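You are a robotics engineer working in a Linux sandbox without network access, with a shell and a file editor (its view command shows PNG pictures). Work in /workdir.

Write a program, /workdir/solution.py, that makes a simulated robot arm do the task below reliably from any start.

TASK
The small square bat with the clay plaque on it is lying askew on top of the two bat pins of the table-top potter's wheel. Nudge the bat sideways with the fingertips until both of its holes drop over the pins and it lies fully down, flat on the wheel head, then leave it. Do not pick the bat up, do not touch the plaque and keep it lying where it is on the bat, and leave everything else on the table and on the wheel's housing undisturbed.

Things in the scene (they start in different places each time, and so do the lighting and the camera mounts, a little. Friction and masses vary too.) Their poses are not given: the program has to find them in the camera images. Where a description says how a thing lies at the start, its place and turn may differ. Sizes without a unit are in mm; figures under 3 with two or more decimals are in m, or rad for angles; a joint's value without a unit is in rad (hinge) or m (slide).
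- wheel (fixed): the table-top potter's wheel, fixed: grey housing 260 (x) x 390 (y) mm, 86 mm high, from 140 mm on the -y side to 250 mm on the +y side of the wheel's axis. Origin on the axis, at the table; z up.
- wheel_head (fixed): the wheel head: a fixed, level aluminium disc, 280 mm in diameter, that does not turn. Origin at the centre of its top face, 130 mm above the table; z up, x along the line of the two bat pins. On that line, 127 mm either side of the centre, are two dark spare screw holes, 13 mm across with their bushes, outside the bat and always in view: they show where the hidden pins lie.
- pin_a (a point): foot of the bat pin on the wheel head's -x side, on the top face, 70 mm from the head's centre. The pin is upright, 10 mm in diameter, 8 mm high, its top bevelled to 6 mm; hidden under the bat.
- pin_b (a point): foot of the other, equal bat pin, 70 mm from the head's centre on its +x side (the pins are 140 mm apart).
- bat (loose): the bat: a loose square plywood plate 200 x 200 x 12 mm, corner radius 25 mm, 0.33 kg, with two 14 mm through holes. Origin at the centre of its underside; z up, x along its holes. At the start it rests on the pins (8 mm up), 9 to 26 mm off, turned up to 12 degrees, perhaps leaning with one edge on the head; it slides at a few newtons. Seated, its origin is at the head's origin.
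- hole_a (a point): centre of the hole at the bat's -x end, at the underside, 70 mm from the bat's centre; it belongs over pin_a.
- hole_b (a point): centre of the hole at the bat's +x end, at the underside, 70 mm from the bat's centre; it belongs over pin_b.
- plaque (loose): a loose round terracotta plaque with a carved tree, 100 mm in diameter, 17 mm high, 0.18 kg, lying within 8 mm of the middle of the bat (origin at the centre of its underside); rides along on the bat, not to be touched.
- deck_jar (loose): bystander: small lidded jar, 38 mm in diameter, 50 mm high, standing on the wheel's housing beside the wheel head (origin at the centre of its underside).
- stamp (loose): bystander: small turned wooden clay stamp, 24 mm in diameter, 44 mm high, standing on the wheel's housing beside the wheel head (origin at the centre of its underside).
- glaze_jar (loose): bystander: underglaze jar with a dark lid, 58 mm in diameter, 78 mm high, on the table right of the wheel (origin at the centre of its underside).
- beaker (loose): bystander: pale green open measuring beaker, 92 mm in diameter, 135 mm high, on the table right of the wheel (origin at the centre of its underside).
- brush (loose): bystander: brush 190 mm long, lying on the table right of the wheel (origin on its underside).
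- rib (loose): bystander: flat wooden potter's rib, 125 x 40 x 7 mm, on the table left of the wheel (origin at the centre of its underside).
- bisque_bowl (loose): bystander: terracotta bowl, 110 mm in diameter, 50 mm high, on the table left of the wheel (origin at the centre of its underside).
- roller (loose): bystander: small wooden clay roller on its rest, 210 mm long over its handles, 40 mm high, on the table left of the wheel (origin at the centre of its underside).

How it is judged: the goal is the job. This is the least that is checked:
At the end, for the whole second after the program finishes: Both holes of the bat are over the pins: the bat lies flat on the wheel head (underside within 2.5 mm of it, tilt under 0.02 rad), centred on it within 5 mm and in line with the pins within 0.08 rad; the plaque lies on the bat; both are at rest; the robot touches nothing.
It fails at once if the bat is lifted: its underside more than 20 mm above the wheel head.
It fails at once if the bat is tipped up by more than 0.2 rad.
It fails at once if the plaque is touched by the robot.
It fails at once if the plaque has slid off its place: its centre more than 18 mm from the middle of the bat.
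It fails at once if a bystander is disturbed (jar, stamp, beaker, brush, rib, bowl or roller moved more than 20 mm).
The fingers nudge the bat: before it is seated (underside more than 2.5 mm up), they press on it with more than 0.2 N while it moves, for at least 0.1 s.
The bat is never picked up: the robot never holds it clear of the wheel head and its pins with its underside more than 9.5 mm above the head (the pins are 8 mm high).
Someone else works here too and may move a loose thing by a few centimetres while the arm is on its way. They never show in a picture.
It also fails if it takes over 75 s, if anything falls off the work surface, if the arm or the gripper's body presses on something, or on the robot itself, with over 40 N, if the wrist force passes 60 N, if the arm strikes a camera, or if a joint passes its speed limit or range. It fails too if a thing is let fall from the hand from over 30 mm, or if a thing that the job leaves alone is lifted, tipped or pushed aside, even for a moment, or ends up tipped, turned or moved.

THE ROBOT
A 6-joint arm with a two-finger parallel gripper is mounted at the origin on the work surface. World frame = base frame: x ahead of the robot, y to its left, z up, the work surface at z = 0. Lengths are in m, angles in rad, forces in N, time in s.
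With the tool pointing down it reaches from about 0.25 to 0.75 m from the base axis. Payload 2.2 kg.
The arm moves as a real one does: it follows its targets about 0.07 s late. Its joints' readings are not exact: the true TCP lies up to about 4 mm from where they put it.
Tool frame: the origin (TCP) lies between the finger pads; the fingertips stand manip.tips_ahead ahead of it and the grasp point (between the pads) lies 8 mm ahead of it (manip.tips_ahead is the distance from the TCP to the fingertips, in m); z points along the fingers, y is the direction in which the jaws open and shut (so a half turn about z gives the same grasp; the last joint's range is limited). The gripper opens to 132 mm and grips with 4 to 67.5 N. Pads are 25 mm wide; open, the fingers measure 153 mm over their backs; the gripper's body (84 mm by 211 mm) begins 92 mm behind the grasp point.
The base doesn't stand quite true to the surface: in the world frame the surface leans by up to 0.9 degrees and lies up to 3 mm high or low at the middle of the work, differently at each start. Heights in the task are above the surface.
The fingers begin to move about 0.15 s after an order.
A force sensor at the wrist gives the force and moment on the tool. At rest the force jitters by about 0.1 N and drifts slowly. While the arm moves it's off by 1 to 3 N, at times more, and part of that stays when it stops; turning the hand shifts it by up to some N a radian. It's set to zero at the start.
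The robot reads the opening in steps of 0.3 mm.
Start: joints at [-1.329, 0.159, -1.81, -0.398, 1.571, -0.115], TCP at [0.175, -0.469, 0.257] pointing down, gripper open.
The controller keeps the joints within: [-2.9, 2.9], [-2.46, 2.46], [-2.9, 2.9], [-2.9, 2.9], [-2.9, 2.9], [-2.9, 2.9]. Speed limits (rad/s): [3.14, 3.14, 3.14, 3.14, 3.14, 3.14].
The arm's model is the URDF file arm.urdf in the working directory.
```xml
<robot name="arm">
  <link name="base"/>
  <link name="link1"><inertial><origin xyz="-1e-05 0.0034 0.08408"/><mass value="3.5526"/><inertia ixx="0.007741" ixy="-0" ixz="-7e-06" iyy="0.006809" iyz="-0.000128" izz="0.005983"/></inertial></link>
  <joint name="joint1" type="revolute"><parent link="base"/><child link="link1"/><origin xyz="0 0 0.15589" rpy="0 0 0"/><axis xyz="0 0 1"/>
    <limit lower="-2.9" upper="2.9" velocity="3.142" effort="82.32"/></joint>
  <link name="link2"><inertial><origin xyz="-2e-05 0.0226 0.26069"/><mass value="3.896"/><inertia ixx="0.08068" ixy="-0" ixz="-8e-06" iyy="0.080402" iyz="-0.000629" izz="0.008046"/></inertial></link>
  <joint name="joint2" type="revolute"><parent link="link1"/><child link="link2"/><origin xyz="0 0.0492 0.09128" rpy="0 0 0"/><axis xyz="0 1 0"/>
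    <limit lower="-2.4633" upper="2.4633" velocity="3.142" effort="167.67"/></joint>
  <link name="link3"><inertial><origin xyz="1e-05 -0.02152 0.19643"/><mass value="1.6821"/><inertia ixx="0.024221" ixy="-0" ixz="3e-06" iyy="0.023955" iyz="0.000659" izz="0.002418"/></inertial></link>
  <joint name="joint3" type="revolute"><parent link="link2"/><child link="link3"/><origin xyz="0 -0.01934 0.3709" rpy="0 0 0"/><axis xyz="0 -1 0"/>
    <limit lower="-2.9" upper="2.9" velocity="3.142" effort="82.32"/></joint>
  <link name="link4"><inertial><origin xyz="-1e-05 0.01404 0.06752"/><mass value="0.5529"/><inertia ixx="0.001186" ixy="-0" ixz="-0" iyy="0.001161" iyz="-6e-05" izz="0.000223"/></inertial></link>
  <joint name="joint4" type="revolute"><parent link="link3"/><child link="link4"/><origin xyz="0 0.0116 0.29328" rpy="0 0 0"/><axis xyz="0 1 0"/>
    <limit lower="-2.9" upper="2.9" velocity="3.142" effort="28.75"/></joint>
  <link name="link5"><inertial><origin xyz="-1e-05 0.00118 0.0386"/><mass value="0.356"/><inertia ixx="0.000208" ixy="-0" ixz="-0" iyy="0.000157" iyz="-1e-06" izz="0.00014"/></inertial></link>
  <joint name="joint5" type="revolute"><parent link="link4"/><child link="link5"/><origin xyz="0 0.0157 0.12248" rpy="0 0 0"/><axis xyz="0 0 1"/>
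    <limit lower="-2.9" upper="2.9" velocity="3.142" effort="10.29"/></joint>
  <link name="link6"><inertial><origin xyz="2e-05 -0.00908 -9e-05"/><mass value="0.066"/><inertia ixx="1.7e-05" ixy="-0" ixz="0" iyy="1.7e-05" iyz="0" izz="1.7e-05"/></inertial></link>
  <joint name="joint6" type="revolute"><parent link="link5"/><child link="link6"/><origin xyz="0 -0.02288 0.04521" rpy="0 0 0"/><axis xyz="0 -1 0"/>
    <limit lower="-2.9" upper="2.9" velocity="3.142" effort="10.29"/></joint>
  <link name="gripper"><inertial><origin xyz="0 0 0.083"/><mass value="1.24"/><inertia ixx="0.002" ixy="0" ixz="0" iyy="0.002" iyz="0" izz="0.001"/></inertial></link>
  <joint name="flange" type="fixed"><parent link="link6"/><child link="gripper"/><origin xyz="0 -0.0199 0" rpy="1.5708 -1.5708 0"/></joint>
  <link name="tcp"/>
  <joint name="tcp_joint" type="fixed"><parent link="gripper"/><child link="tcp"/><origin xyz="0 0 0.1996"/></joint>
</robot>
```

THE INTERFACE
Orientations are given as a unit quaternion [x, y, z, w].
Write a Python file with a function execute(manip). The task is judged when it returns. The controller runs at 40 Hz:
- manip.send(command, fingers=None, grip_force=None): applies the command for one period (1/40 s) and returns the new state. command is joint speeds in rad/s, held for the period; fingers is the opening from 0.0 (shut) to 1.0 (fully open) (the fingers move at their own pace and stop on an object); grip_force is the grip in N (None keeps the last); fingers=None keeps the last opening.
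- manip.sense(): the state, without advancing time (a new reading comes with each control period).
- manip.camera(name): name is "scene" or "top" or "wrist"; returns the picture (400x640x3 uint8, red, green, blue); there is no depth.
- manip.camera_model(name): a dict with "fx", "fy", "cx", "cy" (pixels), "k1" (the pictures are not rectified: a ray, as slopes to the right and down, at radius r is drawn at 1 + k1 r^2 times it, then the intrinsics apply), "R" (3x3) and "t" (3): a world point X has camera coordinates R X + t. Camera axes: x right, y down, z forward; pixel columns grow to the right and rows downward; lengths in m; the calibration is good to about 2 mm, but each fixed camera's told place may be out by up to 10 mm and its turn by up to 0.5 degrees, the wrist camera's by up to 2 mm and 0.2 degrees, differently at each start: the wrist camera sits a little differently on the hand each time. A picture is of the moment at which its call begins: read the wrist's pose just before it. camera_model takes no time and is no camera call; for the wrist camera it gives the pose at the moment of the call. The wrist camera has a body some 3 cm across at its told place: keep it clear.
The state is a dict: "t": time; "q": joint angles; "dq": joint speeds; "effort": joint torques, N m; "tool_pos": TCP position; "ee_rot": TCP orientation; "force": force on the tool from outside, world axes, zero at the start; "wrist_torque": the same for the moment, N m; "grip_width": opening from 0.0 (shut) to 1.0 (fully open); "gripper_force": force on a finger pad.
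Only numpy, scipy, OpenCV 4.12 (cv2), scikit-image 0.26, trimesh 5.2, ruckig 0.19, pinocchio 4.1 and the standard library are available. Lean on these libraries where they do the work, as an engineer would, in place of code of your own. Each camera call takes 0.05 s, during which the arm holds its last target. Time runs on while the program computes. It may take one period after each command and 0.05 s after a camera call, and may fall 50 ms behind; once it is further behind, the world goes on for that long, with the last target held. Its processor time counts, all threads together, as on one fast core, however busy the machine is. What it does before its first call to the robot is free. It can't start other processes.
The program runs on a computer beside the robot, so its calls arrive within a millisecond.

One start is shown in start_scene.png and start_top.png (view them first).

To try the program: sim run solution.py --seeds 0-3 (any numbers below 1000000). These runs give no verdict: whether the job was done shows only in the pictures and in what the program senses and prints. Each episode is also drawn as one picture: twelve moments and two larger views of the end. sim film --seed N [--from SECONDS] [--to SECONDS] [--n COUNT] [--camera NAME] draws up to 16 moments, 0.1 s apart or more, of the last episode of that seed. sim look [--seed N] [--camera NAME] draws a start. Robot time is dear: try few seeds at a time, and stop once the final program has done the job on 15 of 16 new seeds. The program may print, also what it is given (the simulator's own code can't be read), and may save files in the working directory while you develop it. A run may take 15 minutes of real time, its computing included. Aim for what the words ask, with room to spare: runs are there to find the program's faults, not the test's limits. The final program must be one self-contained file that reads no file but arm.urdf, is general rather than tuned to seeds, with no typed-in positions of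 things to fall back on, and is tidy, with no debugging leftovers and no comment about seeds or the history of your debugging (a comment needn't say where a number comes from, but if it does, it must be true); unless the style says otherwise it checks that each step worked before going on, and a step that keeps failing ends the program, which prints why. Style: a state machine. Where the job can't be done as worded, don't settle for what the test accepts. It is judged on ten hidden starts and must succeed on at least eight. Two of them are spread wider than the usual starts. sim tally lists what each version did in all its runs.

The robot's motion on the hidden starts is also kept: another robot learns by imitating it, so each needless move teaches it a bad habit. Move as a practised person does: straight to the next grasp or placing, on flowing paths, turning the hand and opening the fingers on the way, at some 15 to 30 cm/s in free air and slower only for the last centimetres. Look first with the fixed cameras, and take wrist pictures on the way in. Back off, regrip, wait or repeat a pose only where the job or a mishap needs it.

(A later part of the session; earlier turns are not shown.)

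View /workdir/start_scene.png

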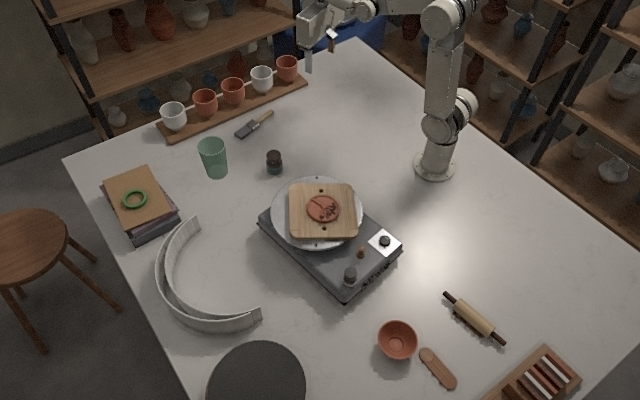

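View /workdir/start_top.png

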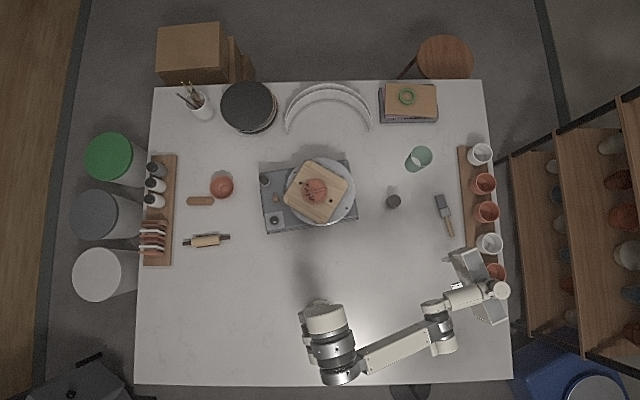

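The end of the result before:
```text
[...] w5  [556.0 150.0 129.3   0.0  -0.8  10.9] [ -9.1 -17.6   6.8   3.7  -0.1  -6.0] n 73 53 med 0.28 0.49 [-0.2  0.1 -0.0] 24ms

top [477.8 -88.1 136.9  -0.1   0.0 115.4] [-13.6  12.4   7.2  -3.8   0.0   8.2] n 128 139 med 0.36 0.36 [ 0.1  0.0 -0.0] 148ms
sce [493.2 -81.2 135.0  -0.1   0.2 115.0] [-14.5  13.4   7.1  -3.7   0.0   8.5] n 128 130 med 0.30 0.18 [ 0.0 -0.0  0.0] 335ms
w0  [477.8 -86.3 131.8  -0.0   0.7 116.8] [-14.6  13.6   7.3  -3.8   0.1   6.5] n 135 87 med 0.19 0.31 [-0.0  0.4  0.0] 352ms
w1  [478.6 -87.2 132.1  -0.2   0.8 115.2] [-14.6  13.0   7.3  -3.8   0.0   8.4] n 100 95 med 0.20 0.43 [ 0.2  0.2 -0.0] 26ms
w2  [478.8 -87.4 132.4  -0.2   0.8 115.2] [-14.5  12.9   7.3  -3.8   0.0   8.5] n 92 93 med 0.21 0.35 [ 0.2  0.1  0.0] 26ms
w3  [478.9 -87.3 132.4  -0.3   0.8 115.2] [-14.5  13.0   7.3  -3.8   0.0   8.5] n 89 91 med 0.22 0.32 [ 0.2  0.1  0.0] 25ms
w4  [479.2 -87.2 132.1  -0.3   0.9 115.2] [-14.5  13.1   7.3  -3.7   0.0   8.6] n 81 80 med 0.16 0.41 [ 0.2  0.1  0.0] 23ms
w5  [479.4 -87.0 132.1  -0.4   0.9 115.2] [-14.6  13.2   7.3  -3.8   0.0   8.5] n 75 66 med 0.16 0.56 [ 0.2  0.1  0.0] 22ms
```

View /workdir/z.png

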